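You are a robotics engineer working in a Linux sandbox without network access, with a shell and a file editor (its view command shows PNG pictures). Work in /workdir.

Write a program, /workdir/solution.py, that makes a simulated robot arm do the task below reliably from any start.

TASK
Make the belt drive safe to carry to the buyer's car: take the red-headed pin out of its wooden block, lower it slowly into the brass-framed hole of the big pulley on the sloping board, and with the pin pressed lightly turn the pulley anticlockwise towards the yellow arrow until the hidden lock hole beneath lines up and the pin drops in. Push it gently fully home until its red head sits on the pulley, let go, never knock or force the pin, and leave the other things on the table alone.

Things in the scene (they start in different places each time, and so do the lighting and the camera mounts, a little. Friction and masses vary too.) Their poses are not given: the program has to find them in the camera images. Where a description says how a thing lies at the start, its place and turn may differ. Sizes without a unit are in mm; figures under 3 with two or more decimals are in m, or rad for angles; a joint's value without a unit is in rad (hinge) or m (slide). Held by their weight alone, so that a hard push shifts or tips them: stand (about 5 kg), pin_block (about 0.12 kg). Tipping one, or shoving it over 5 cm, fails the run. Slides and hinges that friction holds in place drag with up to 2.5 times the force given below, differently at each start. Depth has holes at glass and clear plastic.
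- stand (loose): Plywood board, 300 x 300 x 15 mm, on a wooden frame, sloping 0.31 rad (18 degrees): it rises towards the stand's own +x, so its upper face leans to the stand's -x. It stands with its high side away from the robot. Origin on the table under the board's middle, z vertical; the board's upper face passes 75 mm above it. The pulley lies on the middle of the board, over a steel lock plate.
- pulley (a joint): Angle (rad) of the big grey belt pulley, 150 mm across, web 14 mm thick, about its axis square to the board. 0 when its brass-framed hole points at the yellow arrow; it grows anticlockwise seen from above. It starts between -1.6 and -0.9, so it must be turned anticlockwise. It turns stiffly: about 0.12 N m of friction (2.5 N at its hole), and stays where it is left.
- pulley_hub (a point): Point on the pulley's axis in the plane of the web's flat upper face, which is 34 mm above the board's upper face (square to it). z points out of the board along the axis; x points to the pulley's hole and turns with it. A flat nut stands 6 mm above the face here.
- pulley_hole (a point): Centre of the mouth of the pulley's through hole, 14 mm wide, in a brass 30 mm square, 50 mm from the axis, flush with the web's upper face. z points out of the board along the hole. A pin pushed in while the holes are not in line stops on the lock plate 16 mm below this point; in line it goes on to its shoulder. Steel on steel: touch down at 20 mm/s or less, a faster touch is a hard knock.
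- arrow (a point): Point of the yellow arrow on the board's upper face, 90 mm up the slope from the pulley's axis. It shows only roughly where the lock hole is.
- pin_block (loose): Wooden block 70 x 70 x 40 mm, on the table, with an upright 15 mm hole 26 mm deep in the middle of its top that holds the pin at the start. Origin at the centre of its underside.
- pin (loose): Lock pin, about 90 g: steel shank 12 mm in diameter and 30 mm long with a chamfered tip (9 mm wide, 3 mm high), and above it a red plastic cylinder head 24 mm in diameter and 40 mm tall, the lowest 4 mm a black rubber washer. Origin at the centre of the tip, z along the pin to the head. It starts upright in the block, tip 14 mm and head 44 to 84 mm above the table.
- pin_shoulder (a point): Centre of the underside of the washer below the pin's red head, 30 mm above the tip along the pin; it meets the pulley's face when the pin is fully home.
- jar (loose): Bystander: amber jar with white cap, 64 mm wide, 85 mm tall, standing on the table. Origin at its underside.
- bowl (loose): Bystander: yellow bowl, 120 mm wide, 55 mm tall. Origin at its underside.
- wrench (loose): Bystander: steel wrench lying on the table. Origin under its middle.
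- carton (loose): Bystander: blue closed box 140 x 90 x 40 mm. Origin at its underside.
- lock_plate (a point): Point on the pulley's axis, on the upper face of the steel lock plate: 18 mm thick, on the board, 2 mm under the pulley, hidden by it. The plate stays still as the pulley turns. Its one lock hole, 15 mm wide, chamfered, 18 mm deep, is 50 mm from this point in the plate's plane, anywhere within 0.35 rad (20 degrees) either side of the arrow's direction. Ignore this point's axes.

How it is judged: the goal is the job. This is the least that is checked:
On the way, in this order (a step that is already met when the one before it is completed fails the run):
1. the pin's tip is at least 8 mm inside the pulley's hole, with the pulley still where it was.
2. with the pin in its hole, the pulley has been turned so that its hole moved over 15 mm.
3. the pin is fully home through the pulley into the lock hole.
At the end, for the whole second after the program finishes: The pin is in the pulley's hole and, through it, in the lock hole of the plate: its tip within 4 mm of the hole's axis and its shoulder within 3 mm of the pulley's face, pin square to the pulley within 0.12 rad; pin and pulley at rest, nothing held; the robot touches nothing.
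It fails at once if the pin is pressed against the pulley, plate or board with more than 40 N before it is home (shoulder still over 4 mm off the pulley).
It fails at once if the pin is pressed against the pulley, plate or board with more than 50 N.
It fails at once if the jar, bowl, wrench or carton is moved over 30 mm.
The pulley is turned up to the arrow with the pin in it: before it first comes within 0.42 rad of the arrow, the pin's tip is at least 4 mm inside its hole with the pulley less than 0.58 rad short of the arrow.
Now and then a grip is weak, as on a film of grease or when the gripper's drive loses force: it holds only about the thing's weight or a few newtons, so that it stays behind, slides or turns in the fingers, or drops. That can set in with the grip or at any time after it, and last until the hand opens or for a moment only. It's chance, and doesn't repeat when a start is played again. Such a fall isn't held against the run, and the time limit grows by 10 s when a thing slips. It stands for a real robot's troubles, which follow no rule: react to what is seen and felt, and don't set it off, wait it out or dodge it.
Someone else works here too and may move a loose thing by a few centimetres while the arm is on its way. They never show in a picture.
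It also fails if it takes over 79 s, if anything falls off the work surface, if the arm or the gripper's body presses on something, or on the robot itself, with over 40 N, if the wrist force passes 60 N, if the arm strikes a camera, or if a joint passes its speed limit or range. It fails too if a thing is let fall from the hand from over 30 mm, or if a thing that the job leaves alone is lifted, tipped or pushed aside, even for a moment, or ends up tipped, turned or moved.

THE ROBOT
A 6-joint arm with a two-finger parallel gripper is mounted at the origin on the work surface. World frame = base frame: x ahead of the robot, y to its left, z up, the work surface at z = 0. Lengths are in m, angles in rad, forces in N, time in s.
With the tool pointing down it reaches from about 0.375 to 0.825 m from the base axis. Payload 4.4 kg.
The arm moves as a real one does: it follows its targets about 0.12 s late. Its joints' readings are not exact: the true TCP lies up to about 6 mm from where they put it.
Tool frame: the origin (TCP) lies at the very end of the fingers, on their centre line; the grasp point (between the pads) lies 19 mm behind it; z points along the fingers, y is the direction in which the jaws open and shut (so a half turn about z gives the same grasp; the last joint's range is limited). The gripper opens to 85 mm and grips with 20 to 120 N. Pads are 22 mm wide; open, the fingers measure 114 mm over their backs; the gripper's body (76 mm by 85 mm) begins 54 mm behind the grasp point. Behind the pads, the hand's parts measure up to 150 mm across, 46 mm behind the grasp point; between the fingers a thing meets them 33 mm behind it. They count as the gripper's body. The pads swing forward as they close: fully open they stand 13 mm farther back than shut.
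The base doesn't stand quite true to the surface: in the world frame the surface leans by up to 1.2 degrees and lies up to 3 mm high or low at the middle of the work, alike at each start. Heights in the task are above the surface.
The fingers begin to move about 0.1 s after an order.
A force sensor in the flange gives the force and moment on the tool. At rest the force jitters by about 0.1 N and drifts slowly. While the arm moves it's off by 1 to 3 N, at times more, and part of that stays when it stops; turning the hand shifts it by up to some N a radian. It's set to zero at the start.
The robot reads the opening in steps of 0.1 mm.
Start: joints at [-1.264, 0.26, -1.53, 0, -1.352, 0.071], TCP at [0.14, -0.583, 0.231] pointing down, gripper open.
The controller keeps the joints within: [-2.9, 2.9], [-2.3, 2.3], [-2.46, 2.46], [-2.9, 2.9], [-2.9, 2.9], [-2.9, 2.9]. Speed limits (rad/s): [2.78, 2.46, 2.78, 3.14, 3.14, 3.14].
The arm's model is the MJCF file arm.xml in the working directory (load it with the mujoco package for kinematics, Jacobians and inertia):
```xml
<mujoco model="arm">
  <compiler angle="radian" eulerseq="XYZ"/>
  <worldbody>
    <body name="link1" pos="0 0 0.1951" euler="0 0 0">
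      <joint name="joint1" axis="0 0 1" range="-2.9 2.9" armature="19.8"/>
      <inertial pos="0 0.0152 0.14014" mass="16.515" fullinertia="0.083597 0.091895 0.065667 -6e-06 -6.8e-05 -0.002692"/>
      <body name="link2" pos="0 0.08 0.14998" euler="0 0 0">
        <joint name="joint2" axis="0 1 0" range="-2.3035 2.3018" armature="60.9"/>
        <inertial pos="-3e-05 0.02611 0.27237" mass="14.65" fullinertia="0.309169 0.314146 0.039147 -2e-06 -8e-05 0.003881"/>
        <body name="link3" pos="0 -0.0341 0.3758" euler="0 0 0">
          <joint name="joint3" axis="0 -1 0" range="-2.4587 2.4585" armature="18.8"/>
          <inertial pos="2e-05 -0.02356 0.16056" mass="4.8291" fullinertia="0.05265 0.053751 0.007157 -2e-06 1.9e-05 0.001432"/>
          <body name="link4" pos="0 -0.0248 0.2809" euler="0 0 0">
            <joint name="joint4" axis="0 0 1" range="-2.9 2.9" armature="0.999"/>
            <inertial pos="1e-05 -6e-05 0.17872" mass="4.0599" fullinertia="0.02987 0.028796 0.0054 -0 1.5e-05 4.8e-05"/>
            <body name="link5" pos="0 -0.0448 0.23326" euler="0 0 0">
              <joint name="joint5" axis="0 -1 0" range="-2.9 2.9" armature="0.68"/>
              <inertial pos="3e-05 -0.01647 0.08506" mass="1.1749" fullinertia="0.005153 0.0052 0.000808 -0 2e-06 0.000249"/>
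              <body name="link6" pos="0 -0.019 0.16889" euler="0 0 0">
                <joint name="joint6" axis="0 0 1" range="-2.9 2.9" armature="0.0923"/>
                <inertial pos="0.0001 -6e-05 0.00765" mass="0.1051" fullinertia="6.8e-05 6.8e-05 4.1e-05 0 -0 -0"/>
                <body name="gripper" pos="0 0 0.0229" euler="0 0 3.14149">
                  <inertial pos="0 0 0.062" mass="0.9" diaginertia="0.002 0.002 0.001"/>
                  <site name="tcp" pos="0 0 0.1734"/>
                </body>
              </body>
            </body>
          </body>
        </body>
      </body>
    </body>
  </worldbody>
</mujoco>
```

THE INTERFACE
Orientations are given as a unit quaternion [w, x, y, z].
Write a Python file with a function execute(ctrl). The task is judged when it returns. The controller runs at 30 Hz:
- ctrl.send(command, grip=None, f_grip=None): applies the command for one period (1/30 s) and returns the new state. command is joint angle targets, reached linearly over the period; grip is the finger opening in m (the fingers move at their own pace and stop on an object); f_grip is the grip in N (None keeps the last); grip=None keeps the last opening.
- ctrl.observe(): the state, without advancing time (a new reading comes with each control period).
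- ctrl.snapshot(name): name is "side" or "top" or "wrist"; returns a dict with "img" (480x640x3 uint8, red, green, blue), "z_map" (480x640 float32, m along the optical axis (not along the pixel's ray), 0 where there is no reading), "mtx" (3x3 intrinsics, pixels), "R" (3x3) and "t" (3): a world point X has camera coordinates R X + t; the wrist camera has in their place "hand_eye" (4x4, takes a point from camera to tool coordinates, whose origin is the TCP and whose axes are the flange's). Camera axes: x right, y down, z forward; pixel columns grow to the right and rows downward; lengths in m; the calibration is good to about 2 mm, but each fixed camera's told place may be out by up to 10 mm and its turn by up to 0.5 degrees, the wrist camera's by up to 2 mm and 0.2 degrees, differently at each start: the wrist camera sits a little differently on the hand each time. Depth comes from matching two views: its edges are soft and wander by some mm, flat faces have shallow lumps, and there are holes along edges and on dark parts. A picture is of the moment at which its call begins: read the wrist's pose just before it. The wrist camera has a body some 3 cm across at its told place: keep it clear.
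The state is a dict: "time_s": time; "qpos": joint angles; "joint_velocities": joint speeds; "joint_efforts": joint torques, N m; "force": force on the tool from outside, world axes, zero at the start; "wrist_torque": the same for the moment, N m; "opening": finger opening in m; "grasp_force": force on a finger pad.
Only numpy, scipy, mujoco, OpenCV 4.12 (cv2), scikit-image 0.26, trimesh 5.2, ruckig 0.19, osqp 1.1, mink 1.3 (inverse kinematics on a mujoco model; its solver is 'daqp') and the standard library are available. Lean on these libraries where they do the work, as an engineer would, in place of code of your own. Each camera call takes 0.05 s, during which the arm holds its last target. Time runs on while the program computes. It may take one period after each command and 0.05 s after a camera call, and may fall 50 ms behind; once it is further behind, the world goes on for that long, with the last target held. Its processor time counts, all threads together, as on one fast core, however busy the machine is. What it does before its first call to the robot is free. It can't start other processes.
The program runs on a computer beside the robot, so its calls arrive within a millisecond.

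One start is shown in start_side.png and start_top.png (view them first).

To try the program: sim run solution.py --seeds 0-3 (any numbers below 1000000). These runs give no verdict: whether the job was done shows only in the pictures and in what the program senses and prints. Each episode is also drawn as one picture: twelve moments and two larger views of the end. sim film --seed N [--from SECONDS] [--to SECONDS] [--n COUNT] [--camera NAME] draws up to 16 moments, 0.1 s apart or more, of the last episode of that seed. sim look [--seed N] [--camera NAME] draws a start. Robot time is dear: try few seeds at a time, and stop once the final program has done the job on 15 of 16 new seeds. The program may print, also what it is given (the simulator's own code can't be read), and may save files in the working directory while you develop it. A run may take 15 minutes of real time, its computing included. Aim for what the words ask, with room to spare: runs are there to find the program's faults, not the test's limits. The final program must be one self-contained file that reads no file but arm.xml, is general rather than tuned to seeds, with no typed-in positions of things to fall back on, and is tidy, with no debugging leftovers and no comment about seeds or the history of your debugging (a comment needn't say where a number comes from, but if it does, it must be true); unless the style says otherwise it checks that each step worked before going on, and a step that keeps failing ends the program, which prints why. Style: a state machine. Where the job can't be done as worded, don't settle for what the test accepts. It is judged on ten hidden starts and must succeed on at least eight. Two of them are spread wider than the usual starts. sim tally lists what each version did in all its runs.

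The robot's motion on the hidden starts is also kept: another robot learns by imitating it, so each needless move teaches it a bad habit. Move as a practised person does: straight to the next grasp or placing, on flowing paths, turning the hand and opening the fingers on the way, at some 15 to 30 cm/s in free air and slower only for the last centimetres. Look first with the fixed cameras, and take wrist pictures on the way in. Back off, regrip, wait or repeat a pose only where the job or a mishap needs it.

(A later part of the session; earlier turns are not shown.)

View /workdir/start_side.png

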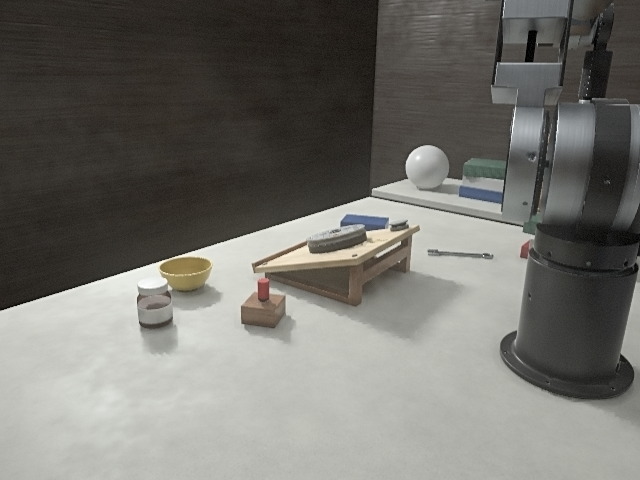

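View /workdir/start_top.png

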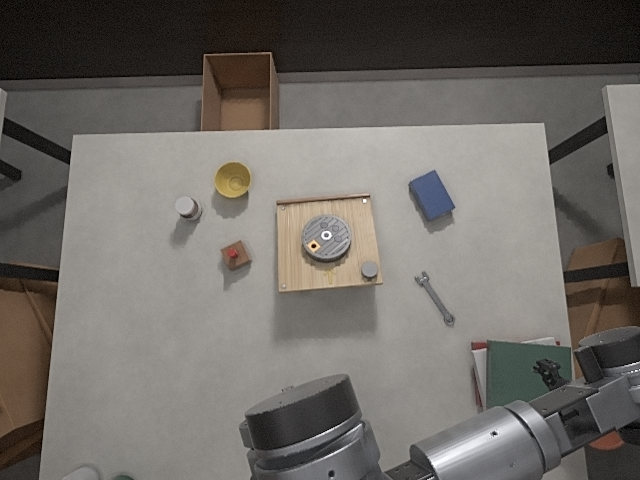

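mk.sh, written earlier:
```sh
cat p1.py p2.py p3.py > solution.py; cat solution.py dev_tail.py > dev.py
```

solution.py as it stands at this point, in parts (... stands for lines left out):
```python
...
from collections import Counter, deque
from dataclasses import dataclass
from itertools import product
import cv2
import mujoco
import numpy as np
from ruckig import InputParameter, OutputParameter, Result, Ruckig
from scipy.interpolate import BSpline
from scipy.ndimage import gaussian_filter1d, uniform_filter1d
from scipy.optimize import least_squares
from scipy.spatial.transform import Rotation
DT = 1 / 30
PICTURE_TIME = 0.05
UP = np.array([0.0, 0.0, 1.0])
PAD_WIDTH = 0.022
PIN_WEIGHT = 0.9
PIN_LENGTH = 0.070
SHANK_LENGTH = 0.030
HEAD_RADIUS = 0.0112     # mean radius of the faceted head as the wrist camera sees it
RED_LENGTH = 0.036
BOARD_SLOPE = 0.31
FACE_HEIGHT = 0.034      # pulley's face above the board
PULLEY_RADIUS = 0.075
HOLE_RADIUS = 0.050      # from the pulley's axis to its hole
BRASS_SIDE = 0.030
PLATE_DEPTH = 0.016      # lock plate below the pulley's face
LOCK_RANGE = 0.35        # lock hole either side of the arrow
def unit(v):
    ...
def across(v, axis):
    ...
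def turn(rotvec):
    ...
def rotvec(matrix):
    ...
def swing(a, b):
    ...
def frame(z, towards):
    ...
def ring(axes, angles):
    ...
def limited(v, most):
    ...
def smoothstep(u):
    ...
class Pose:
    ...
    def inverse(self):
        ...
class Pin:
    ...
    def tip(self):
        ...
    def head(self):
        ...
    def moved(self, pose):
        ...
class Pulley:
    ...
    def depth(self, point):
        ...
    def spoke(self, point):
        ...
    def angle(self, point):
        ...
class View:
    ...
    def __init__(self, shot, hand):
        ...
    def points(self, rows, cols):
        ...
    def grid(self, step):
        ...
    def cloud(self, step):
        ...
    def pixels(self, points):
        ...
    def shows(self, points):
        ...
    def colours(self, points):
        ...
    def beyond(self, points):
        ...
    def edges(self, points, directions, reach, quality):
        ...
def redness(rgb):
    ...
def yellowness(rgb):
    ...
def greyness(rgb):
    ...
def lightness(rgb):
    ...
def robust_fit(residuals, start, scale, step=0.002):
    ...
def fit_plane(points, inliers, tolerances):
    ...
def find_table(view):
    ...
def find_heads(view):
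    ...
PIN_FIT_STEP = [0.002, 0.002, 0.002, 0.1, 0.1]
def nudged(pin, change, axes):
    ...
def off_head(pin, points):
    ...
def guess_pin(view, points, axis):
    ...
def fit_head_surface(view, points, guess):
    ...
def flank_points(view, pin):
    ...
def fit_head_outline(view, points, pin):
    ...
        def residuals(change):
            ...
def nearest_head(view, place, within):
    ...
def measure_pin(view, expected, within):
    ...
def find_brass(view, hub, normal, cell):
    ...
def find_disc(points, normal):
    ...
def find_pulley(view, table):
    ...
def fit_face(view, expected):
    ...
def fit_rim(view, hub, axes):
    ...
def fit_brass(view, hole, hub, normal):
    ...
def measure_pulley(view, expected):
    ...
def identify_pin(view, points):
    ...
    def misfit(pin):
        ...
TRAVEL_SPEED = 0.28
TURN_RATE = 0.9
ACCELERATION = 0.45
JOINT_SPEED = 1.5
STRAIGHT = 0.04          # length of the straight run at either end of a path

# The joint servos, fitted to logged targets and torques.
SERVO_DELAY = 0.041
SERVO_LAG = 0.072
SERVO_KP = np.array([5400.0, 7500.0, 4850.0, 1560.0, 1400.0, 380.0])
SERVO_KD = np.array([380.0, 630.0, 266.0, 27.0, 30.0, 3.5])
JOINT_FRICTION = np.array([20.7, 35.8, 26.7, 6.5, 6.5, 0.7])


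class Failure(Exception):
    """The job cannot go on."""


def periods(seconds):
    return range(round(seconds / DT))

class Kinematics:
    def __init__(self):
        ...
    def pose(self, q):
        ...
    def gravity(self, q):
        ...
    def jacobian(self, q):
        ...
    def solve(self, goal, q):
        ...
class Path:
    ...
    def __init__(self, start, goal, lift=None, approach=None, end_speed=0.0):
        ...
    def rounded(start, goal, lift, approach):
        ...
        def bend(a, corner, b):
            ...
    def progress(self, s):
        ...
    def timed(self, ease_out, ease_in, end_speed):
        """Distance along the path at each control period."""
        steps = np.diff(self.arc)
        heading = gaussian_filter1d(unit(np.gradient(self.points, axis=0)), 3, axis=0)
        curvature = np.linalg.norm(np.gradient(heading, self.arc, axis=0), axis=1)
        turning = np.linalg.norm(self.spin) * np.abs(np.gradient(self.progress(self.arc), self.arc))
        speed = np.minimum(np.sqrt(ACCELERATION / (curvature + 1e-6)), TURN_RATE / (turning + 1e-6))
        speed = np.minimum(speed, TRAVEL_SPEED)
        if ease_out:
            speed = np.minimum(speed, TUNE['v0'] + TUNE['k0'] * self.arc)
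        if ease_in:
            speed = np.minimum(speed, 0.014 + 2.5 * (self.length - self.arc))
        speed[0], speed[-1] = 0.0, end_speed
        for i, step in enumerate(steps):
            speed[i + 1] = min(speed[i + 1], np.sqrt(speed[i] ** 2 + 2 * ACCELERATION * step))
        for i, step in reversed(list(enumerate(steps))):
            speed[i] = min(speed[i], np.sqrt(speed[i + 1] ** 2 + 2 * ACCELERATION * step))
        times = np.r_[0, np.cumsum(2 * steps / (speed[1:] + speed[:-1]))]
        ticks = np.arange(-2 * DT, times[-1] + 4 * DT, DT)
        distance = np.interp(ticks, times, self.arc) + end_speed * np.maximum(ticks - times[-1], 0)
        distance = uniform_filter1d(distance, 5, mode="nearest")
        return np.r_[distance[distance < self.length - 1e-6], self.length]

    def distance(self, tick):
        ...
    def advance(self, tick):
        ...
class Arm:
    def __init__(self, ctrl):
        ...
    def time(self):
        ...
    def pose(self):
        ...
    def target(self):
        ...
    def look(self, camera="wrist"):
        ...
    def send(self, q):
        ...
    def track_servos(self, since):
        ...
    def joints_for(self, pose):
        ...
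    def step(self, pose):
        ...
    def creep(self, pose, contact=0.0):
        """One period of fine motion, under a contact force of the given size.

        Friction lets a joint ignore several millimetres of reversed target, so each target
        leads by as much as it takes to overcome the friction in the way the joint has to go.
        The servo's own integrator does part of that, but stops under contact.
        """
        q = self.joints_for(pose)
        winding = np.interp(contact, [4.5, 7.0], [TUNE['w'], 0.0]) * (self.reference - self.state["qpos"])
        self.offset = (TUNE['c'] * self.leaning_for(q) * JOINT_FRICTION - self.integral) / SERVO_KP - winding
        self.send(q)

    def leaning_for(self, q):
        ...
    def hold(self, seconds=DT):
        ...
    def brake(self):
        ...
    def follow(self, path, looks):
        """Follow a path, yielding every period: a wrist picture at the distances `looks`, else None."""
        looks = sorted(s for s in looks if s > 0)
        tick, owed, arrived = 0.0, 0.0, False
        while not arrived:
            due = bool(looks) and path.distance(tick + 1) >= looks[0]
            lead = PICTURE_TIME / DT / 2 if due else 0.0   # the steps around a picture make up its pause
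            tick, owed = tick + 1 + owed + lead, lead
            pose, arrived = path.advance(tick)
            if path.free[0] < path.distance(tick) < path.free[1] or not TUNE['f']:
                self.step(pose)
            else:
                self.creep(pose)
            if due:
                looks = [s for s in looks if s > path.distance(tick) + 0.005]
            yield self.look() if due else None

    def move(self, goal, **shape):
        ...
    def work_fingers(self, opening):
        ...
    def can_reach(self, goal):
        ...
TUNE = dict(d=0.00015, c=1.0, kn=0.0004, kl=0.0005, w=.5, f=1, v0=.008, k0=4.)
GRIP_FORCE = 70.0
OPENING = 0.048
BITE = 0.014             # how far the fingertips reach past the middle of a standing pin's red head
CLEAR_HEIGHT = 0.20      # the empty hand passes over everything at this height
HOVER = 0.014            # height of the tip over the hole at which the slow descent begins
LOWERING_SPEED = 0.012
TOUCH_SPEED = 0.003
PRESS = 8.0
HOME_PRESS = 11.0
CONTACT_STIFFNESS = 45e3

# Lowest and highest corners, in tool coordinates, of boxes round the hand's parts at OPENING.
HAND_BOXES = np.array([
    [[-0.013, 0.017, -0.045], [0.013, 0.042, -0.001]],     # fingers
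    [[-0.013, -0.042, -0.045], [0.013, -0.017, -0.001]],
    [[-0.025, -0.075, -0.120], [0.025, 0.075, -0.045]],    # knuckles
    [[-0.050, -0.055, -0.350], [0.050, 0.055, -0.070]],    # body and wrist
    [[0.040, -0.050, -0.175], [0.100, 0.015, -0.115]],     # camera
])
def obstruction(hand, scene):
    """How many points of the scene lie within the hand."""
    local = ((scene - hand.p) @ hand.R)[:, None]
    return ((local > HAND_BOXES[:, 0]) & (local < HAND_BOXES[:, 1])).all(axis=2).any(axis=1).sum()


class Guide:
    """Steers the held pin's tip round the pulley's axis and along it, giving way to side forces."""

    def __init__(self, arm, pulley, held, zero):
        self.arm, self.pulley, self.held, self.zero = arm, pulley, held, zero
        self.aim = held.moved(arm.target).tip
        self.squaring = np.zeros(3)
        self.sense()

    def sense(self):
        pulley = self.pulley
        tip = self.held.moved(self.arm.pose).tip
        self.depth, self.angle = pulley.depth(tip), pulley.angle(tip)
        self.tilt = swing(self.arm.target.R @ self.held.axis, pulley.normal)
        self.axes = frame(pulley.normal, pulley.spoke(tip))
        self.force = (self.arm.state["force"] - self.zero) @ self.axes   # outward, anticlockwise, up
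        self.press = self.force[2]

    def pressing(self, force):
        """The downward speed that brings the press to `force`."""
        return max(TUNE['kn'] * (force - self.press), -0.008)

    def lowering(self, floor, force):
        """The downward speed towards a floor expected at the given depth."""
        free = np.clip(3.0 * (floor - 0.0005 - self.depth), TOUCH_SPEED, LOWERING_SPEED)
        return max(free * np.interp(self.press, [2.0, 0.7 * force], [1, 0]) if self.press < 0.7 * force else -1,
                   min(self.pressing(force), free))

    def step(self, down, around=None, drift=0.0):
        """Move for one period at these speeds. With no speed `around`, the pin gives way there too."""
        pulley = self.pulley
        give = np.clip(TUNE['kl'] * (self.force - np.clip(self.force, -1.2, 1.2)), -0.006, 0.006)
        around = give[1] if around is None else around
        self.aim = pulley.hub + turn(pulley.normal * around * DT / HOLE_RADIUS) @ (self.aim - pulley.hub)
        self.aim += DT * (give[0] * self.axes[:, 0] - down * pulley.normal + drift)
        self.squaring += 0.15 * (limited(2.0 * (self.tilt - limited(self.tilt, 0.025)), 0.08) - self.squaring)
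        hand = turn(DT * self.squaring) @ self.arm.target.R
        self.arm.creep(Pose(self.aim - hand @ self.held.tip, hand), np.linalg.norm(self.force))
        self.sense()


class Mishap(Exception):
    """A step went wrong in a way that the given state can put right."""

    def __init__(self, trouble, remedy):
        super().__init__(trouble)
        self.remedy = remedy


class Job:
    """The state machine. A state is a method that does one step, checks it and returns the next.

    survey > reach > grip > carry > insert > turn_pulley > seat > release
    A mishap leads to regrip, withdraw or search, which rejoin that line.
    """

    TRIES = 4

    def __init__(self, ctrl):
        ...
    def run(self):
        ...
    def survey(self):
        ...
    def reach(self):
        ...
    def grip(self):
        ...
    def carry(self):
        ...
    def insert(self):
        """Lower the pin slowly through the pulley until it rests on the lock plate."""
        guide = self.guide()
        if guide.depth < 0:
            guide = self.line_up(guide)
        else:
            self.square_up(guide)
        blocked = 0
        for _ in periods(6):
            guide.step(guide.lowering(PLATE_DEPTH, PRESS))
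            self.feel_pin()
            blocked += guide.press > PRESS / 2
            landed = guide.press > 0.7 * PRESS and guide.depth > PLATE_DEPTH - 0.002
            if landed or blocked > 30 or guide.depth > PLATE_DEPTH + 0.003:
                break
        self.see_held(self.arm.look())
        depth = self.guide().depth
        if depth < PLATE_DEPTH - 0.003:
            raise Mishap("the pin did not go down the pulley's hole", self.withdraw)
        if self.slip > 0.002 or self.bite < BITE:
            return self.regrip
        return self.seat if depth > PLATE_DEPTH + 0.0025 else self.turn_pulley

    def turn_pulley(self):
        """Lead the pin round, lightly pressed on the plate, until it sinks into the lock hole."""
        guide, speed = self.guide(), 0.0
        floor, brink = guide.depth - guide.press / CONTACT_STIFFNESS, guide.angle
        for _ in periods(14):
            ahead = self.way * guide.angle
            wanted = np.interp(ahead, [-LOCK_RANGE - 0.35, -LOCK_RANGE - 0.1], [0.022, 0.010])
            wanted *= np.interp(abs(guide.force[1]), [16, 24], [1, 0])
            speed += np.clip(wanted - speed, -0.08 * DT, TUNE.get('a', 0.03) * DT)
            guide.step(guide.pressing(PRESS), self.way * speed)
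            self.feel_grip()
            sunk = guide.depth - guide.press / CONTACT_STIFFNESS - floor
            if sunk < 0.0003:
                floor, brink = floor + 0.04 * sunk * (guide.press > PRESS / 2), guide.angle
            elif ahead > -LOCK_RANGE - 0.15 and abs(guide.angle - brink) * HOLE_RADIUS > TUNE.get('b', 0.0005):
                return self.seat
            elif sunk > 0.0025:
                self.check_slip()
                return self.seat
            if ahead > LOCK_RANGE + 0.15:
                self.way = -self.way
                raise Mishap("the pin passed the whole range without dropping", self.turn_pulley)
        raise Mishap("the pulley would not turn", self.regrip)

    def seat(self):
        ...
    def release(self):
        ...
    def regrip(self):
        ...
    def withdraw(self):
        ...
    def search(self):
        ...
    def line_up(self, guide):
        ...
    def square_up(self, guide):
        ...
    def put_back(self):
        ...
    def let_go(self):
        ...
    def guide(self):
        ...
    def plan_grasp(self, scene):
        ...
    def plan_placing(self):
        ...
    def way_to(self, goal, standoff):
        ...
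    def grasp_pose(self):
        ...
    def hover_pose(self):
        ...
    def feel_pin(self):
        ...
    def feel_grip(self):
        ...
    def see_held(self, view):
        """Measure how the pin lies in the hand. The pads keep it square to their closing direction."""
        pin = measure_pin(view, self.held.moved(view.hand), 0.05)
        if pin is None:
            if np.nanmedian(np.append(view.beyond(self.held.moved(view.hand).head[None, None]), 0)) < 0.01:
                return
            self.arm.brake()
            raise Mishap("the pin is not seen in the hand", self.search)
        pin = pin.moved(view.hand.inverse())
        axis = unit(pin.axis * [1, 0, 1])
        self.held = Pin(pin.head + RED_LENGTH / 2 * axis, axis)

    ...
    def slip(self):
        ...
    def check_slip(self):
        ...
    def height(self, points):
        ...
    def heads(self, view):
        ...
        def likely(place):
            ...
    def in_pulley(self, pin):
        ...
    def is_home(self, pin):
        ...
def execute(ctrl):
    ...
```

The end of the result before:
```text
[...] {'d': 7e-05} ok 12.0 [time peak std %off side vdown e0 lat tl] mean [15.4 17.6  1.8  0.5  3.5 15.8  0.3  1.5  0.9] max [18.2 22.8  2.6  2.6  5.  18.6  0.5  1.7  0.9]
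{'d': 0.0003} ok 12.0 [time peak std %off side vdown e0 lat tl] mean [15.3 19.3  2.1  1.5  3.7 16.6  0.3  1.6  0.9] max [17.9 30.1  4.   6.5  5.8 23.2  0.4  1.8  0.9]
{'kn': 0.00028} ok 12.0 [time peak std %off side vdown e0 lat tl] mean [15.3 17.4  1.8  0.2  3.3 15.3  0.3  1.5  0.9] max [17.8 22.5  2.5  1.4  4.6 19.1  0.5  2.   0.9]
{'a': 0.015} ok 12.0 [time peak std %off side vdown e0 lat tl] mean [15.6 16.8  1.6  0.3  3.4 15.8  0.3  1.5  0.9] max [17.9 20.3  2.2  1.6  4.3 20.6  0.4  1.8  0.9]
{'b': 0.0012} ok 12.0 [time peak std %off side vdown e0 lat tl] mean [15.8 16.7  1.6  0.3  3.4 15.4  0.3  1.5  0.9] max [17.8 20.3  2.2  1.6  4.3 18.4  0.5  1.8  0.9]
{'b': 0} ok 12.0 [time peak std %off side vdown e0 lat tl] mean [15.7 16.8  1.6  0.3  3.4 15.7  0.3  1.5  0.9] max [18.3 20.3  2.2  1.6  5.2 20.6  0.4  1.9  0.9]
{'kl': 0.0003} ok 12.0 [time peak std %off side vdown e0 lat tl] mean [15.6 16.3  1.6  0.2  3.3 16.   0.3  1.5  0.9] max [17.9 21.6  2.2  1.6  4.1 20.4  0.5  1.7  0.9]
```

```bash
cd /workdir; python3 - <<'E'
import re
s=open('p2.py').read()
s=s.replace("TUNE['w']","WINDING").replace("TUNE['c'] * ","").replace("TUNE['d']","REVERSAL").replace(" or not TUNE['f']","").replace("TUNE['v0'] + TUNE['k0']","0.008 + 4.0")
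s=s.replace("6.5, 6.5, 0.7])\n","6.5, 6.5, 0.7])\nWINDING = 0.45           # share of its error that an integrator adds before a new target takes effect\nREVERSAL = 0.0001        # joint travel over which the allowance for friction builds up\n")
open('p2.py','w').write(s)
s=open('p3.py').read()
s=re.sub(r"TUNE = .*\n","",s)
s=s.replace("TUNE['kn']","PRESS_GAIN").replace("TUNE['kl']","SIDE_GAIN").replace("TUNE.get('a', 0.03)","0.018").replace("TUNE.get('b', 0.0005)","0.0005")
s=s.replace("CONTACT_STIFFNESS = 45e3\n","PRESS_GAIN = 0.00033     # speed per newton of error in the press\nSIDE_GAIN = 0.0004       # speed per newton of side force\nCONTACT_STIFFNESS = 45e3\n")
a=s.index("        return max(free * np.interp");b=s.index("    def step(self, down")
s=s[:a]+'''        return max(free * np.interp(self.press, [2.0, 0.7 * force], [1, 0]) + min(self.pressing(force), 0),
                   min(self.pressing(force), free))

'''+s[b:]
s=s.replace('''            if np.nanmedian(np.append(view.beyond(self.held.moved(view.hand).head[None, None]), 0)) < 0.01:
                return
''','''            if abs(view.beyond(self.held.moved(view.hand).top[None, None])[0, 0]) < 0.003:
                return   # its colour is lost, but the depth shows it in its old place
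''')
open('p3.py','w').write(s)
E
sh mk.sh; grep -n TUNE solution.py; python3 mock.py "[{}]"; sim run dev.py --seeds 2-5
```

```text
{} ok 12.0 [time peak std %off side vdown e0 lat tl] mean [15.6 16.9  1.7  0.5  3.6 17.   0.3  1.5  0.9] max [18.5 22.5  2.1  2.5  5.4 22.8  0.4  1.9  0.9]
seed 2: ran (1.43 s)
  peaks (forces smoothed over 0.04 s; joint_speed as a share of its limit): {'wrist_N': 0.15, 'joint_speed': 0.0}
  printed:
      0.0 s  survey
      0.0 s  reach
    Traceback (most recent call last):
      File "/workdir/dev.py", line 1252, in execute
        try: r.job.run()
             ~~~~~~~~~^^
      File "/workdir/dev.py", line 845, in run
        state = state()
      File "/workdir/dev.py", line 881, in reach
        for view in self.arm.follow(path, path.length - np.array([0.19, 0.11, 0.065])):
                    ~~~~~~~~~~~~~~~^^^^^^^^^^^^^^^^^^^^^^^^^^^^^^^^^^^^^^^^^^^^^^^^^^^
      File "/workdir/dev.py", line 704, in follow
        self.step(pose)
        ~~~~~~~~~^^^^^^
      File "/workdir/dev.py", line 665, in step
        self.send(start + (end - start) * (period + 1) / count)
        ~~~~~~~~~^^^^^^^^^^^^^^^^^^^^^^^^^^^^^^^^^^^^^^^^^^^^^^
      File "/workdir/dev.py", line 634, in send
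        self.state = self.ctrl.send(q + self.offset, self.opening, GRIP_FORCE)
                     ~~~~~~~~~~~~~~^^^^^^^^^^^^^^^^^^^^^^^^^^^^^^^^^^^^^^^^^^^
      File "/workdir/dev.py", line 1248, in send
        s.L.append(dict(o=o,u=q,q=j.arm.q,st=s.st(),I=j.arm.integral.copy(),lean=j.arm.leaning.copy(),held=j.held and vars(j.held),P=j.pulley and vars(j.pulley),zero=j.guide and j.guide.zero)); return o
                                                                                                                                                                                  ^^^^^^^^^^^^
    AttributeError: 'function' object has no attribute 'zero'
    
    d/r_45923.pkl
seed 3: ran (1.43 s)
  peaks (forces smoothed over 0.04 s; joint_speed as a share of its limit): {'wrist_N': 0.15, 'joint_speed': 0.0}
  printed:
      0.0 s  survey
      0.0 s  reach
    Traceback (most recent call last):
      File "/workdir/dev.py", line 1252, in execute
        try: r.job.run()
             ~~~~~~~~~^^
      File "/workdir/dev.py", line 845, in run
        state = state()
      File "/workdir/dev.py", line 881, in reach
        for view in self.arm.follow(path, path.length - np.array([0.19, 0.11, 0.065])):
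                    ~~~~~~~~~~~~~~~^^^^^^^^^^^^^^^^^^^^^^^^^^^^^^^^^^^^^^^^^^^^^^^^^^^
      File "/workdir/dev.py", line 704, in follow
        self.step(pose)
        ~~~~~~~~~^^^^^^
      File "/workdir/dev.py", line 665, in step
        self.send(start + (end - start) * (period + 1) / count)
        ~~~~~~~~~^^^^^^^^^^^^^^^^^^^^^^^^^^^^^^^^^^^^^^^^^^^^^^
      File "/workdir/dev.py", line 634, in send
        self.state = self.ctrl.send(q + self.offset, self.opening, GRIP_FORCE)
                     ~~~~~~~~~~~~~~^^^^^^^^^^^^^^^^^^^^^^^^^^^^^^^^^^^^^^^^^^^
      File "/workdir/dev.py", line 1248, in send
        s.L.append(dict(o=o,u=q,q=j.arm.q,st=s.st(),I=j.arm.integral.copy(),lean=j.arm.leaning.copy(),held=j.held and vars(j.held),P=j.pulley and vars(j.pulley),zero=j.guide and j.guide.zero)); return o
                                                                                                                                                                                  ^^^^^^^^^^^^
    AttributeError: 'function' object has no attribute 'zero'
    
    d/r_91197.pkl
seed 4: ran (1.43 s)
  peaks (forces smoothed over 0.04 s; joint_speed as a share of its limit): {'wrist_N': 0.15, 'joint_speed': 0.0}
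  printed:
      0.0 s  survey
      0.0 s  reach
    Traceback (most recent call last):
      File "/workdir/dev.py", line 1252, in execute
        try: r.job.run()
             ~~~~~~~~~^^
      File "/workdir/dev.py", line 845, in run
        state = state()
      File "/workdir/dev.py", line 881, in reach
        for view in self.arm.follow(path, path.length - np.array([0.19, 0.11, 0.065])):
                    ~~~~~~~~~~~~~~~^^^^^^^^^^^^^^^^^^^^^^^^^^^^^^^^^^^^^^^^^^^^^^^^^^^
      File "/workdir/dev.py", line 704, in follow
        self.step(pose)
        ~~~~~~~~~^^^^^^
      File "/workdir/dev.py", line 665, in step
        self.send(start + (end - start) * (period + 1) / count)
        ~~~~~~~~~^^^^^^^^^^^^^^^^^^^^^^^^^^^^^^^^^^^^^^^^^^^^^^
      File "/workdir/dev.py", line 634, in send
        self.state = self.ctrl.send(q + self.offset, self.opening, GRIP_FORCE)
                     ~~~~~~~~~~~~~~^^^^^^^^^^^^^^^^^^^^^^^^^^^^^^^^^^^^^^^^^^^
      File "/workdir/dev.py", line 1248, in send
        s.L.append(dict(o=o,u=q,q=j.arm.q,st=s.st(),I=j.arm.integral.copy(),lean=j.arm.leaning.copy(),held=j.held and vars(j.held),P=j.pulley and vars(j.pulley),zero=j.guide and j.guide.zero)); return o
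                                                                                                                                                                                  ^^^^^^^^^^^^
    AttributeError: 'function' object has no attribute 'zero'
    
    d/r_65642.pkl
seed 5: ran (1.43 s)
  peaks (forces smoothed over 0.04 s; joint_speed as a share of its limit): {'wrist_N': 0.16, 'joint_speed': 0.0}
  printed:
      0.0 s  survey
      0.0 s  reach
    Traceback (most recent call last):
      File "/workdir/dev.py", line 1252, in execute
        try: r.job.run()
             ~~~~~~~~~^^
      File "/workdir/dev.py", line 845, in run
        state = state()
      File "/workdir/dev.py", line 881, in reach
        for view in self.arm.follow(path, path.length - np.array([0.19, 0.11, 0.065])):
                    ~~~~~~~~~~~~~~~^^^^^^^^^^^^^^^^^^^^^^^^^^^^^^^^^^^^^^^^^^^^^^^^^^^
      File "/workdir/dev.py", line 704, in follow
        self.step(pose)
        ~~~~~~~~~^^^^^^
      File "/workdir/dev.py", line 665, in step
        self.send(start + (end - start) * (period + 1) / count)
        ~~~~~~~~~^^^^^^^^^^^^^^^^^^^^^^^^^^^^^^^^^^^^^^^^^^^^^^
      File "/workdir/dev.py", line 634, in send
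        self.state = self.ctrl.send(q + self.offset, self.opening, GRIP_FORCE)
                     ~~~~~~~~~~~~~~^^^^^^^^^^^^^^^^^^^^^^^^^^^^^^^^^^^^^^^^^^^
      File "/workdir/dev.py", line 1248, in send
        s.L.append(dict(o=o,u=q,q=j.arm.q,st=s.st(),I=j.arm.integral.copy(),lean=j.arm.leaning.copy(),held=j.held and vars(j.held),P=j.pulley and vars(j.pulley),zero=j.guide and j.guide.zero)); return o
                                                                                                                                                                                  ^^^^^^^^^^^^
    AttributeError: 'function' object has no attribute 'zero'
    
    d/r_79576.pkl
seed 2 drawn, picture: /workdir/pics/film_12_2.png
seed 3 drawn, picture: /workdir/pics/film_12_3.png
seed 4 drawn, picture: /workdir/pics/film_12_4.png
seed 5 drawn, picture: /workdir/pics/film_12_5.png
4 run
```

```bash
cd /workdir; sed -i 's/zero=j.guide and j.guide.zero/zero=j.zero/' dev_tail.py; sh mk.sh
cat > summ.py <<'E'
import pickle,sys,re
from solution import *
K=Kinematics();txt=sys.stdin.read()
for blk in re.split(r'(?=seed \d+: )',txt)[1:]:
    ln=[x.strip() for x in blk.splitlines() if 'drawn' not in x and 'printed' not in x];print(ln[0],ln[1].split('):')[-1]);print('   ',' | '.join(re.sub(r' +',' ',x) for x in ln[2:]))
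    m=re.search(r'd/r_\d+.pkl',blk)
    if not m:continue
    S,L=pickle.load(open(m[0],'rb'));R=[];lat=0;p0=None
    for l in L:
        h=K.pose(l['o']['qpos'])
        if l['st']=='carry':
            p0=h.p if p0 is None else p0
            if h.p[2]-p0[2]<.024:lat=max(lat,np.linalg.norm((h.p-p0)[:2]))
        else:p0=None
        if l['st'] in('insert','turn_pulley','seat'):
            P=Pulley(**l['P']);t=Pin(**l['held']).moved(h).tip
            R.append((l['o']['time_s'],'its'.index(l['st'][0]),P.depth(t)*1e3,*((l['o']['force']-l['zero'])@frame(P.normal,P.spoke(t))),-K.jacobian(l['o']['qpos'])[:3]@l['o']['joint_velocities']@P.normal*1e3))
    if not R:continue
    R=np.array(R);I,T,E=(R[R[:,1]==k] for k in range(3));dt=np.diff([l['o']['time_s'] for l in L])
    print('    lift-lat %.1f maxdt %.2f; insert: side %.1f press %.1f v@mouth %.0f v@plate %.0f d %.1f'%(lat*1e3,dt.max(),np.hypot(I[:,3],I[:,4]).max(),I[:,5].max(),I[abs(I[:,2])<2,6].max(initial=0),I[I[:,2]>15.5,6].max(initial=0),I[-1,2]),end='')
    if len(T):print('; turn: press %.1f max %.1f side %.1f drag %.1f'%(T[:,5].mean(),T[:,5].max(),abs(T[:,3]).max(),abs(T[:,4]).max()),end='')
    if len(E):print('; seat: press %.1f lat %.1f v %.0f'%(E[:,5].max(),np.hypot(E[:,3],E[:,4]).max(),E[:,6].max()),end='')
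    print()
E
sim run dev.py --seeds 2-5 | python3 summ.py
```

```text
seed 2: ran (23.53 s)  {'wrist_N': 13.83, 'joint_speed': 0.35}; upsets: ['stand was moved 19 mm at 8.9 s']
    0.0 s survey | 0.0 s reach | 5.0 s grip | 5.4 s carry | 9.5 s insert | 13.0 s turn_pulley | 18.4 s seat | 20.2 s release | Done: the pin is home, 30.2 mm deep, +0.16 rad from the arrow. | d/r_45923.pkl
    lift-lat 1.7 maxdt 0.08; insert: side 1.5 press 6.7 v@mouth 18 v@plate 3 d 16.0; turn: press 7.5 max 12.8 side 2.0 drag 7.8; seat: press 11.2 lat 5.7 v 17
seed 3: ran (23.1 s)  {'wrist_N': 16.57, 'joint_speed': 0.26}; upsets: ['stand was moved 25 mm at 7.7 s']
    0.0 s survey | 0.0 s reach | 5.0 s grip | 5.4 s carry | 9.2 s insert | 12.4 s turn_pulley | 17.6 s seat | 19.3 s release | Done: the pin is home, 30.1 mm deep, -0.04 rad from the arrow. | d/r_91197.pkl
    lift-lat 1.4 maxdt 0.08; insert: side 1.1 press 6.4 v@mouth 14 v@plate 4 d 16.2; turn: press 7.7 max 15.9 side 2.4 drag 8.5; seat: press 11.2 lat 4.8 v 18
seed 4: ran (21.77 s)  {'wrist_N': 11.91, 'joint_speed': 0.24}
    0.0 s survey | 0.0 s reach | 5.3 s grip | 5.7 s carry | 9.5 s insert | 12.4 s turn_pulley | 16.6 s seat | 18.4 s release | Done: the pin is home, 29.8 mm deep, -0.08 rad from the arrow. | d/r_65642.pkl
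    lift-lat 1.4 maxdt 0.08; insert: side 1.5 press 6.0 v@mouth 13 v@plate 2 d 15.7; turn: press 7.4 max 9.6 side 3.2 drag 6.9; seat: press 11.0 lat 6.7 v 13
seed 5: ran (22.63 s)  {'wrist_N': 11.47, 'joint_speed': 0.35}
    0.0 s survey | 0.0 s reach | 5.0 s grip | 5.4 s carry | 8.9 s insert | 12.4 s turn_pulley | 17.4 s seat | 19.3 s release | Done: the pin is home, 29.8 mm deep, -0.08 rad from the arrow. | d/r_79576.pkl | 4 run
    lift-lat 1.6 maxdt 0.08; insert: side 1.2 press 5.7 v@mouth 13 v@plate 4 d 16.5; turn: press 7.8 max 9.4 side 2.6 drag 6.2; seat: press 10.7 lat 3.8 v 14
```

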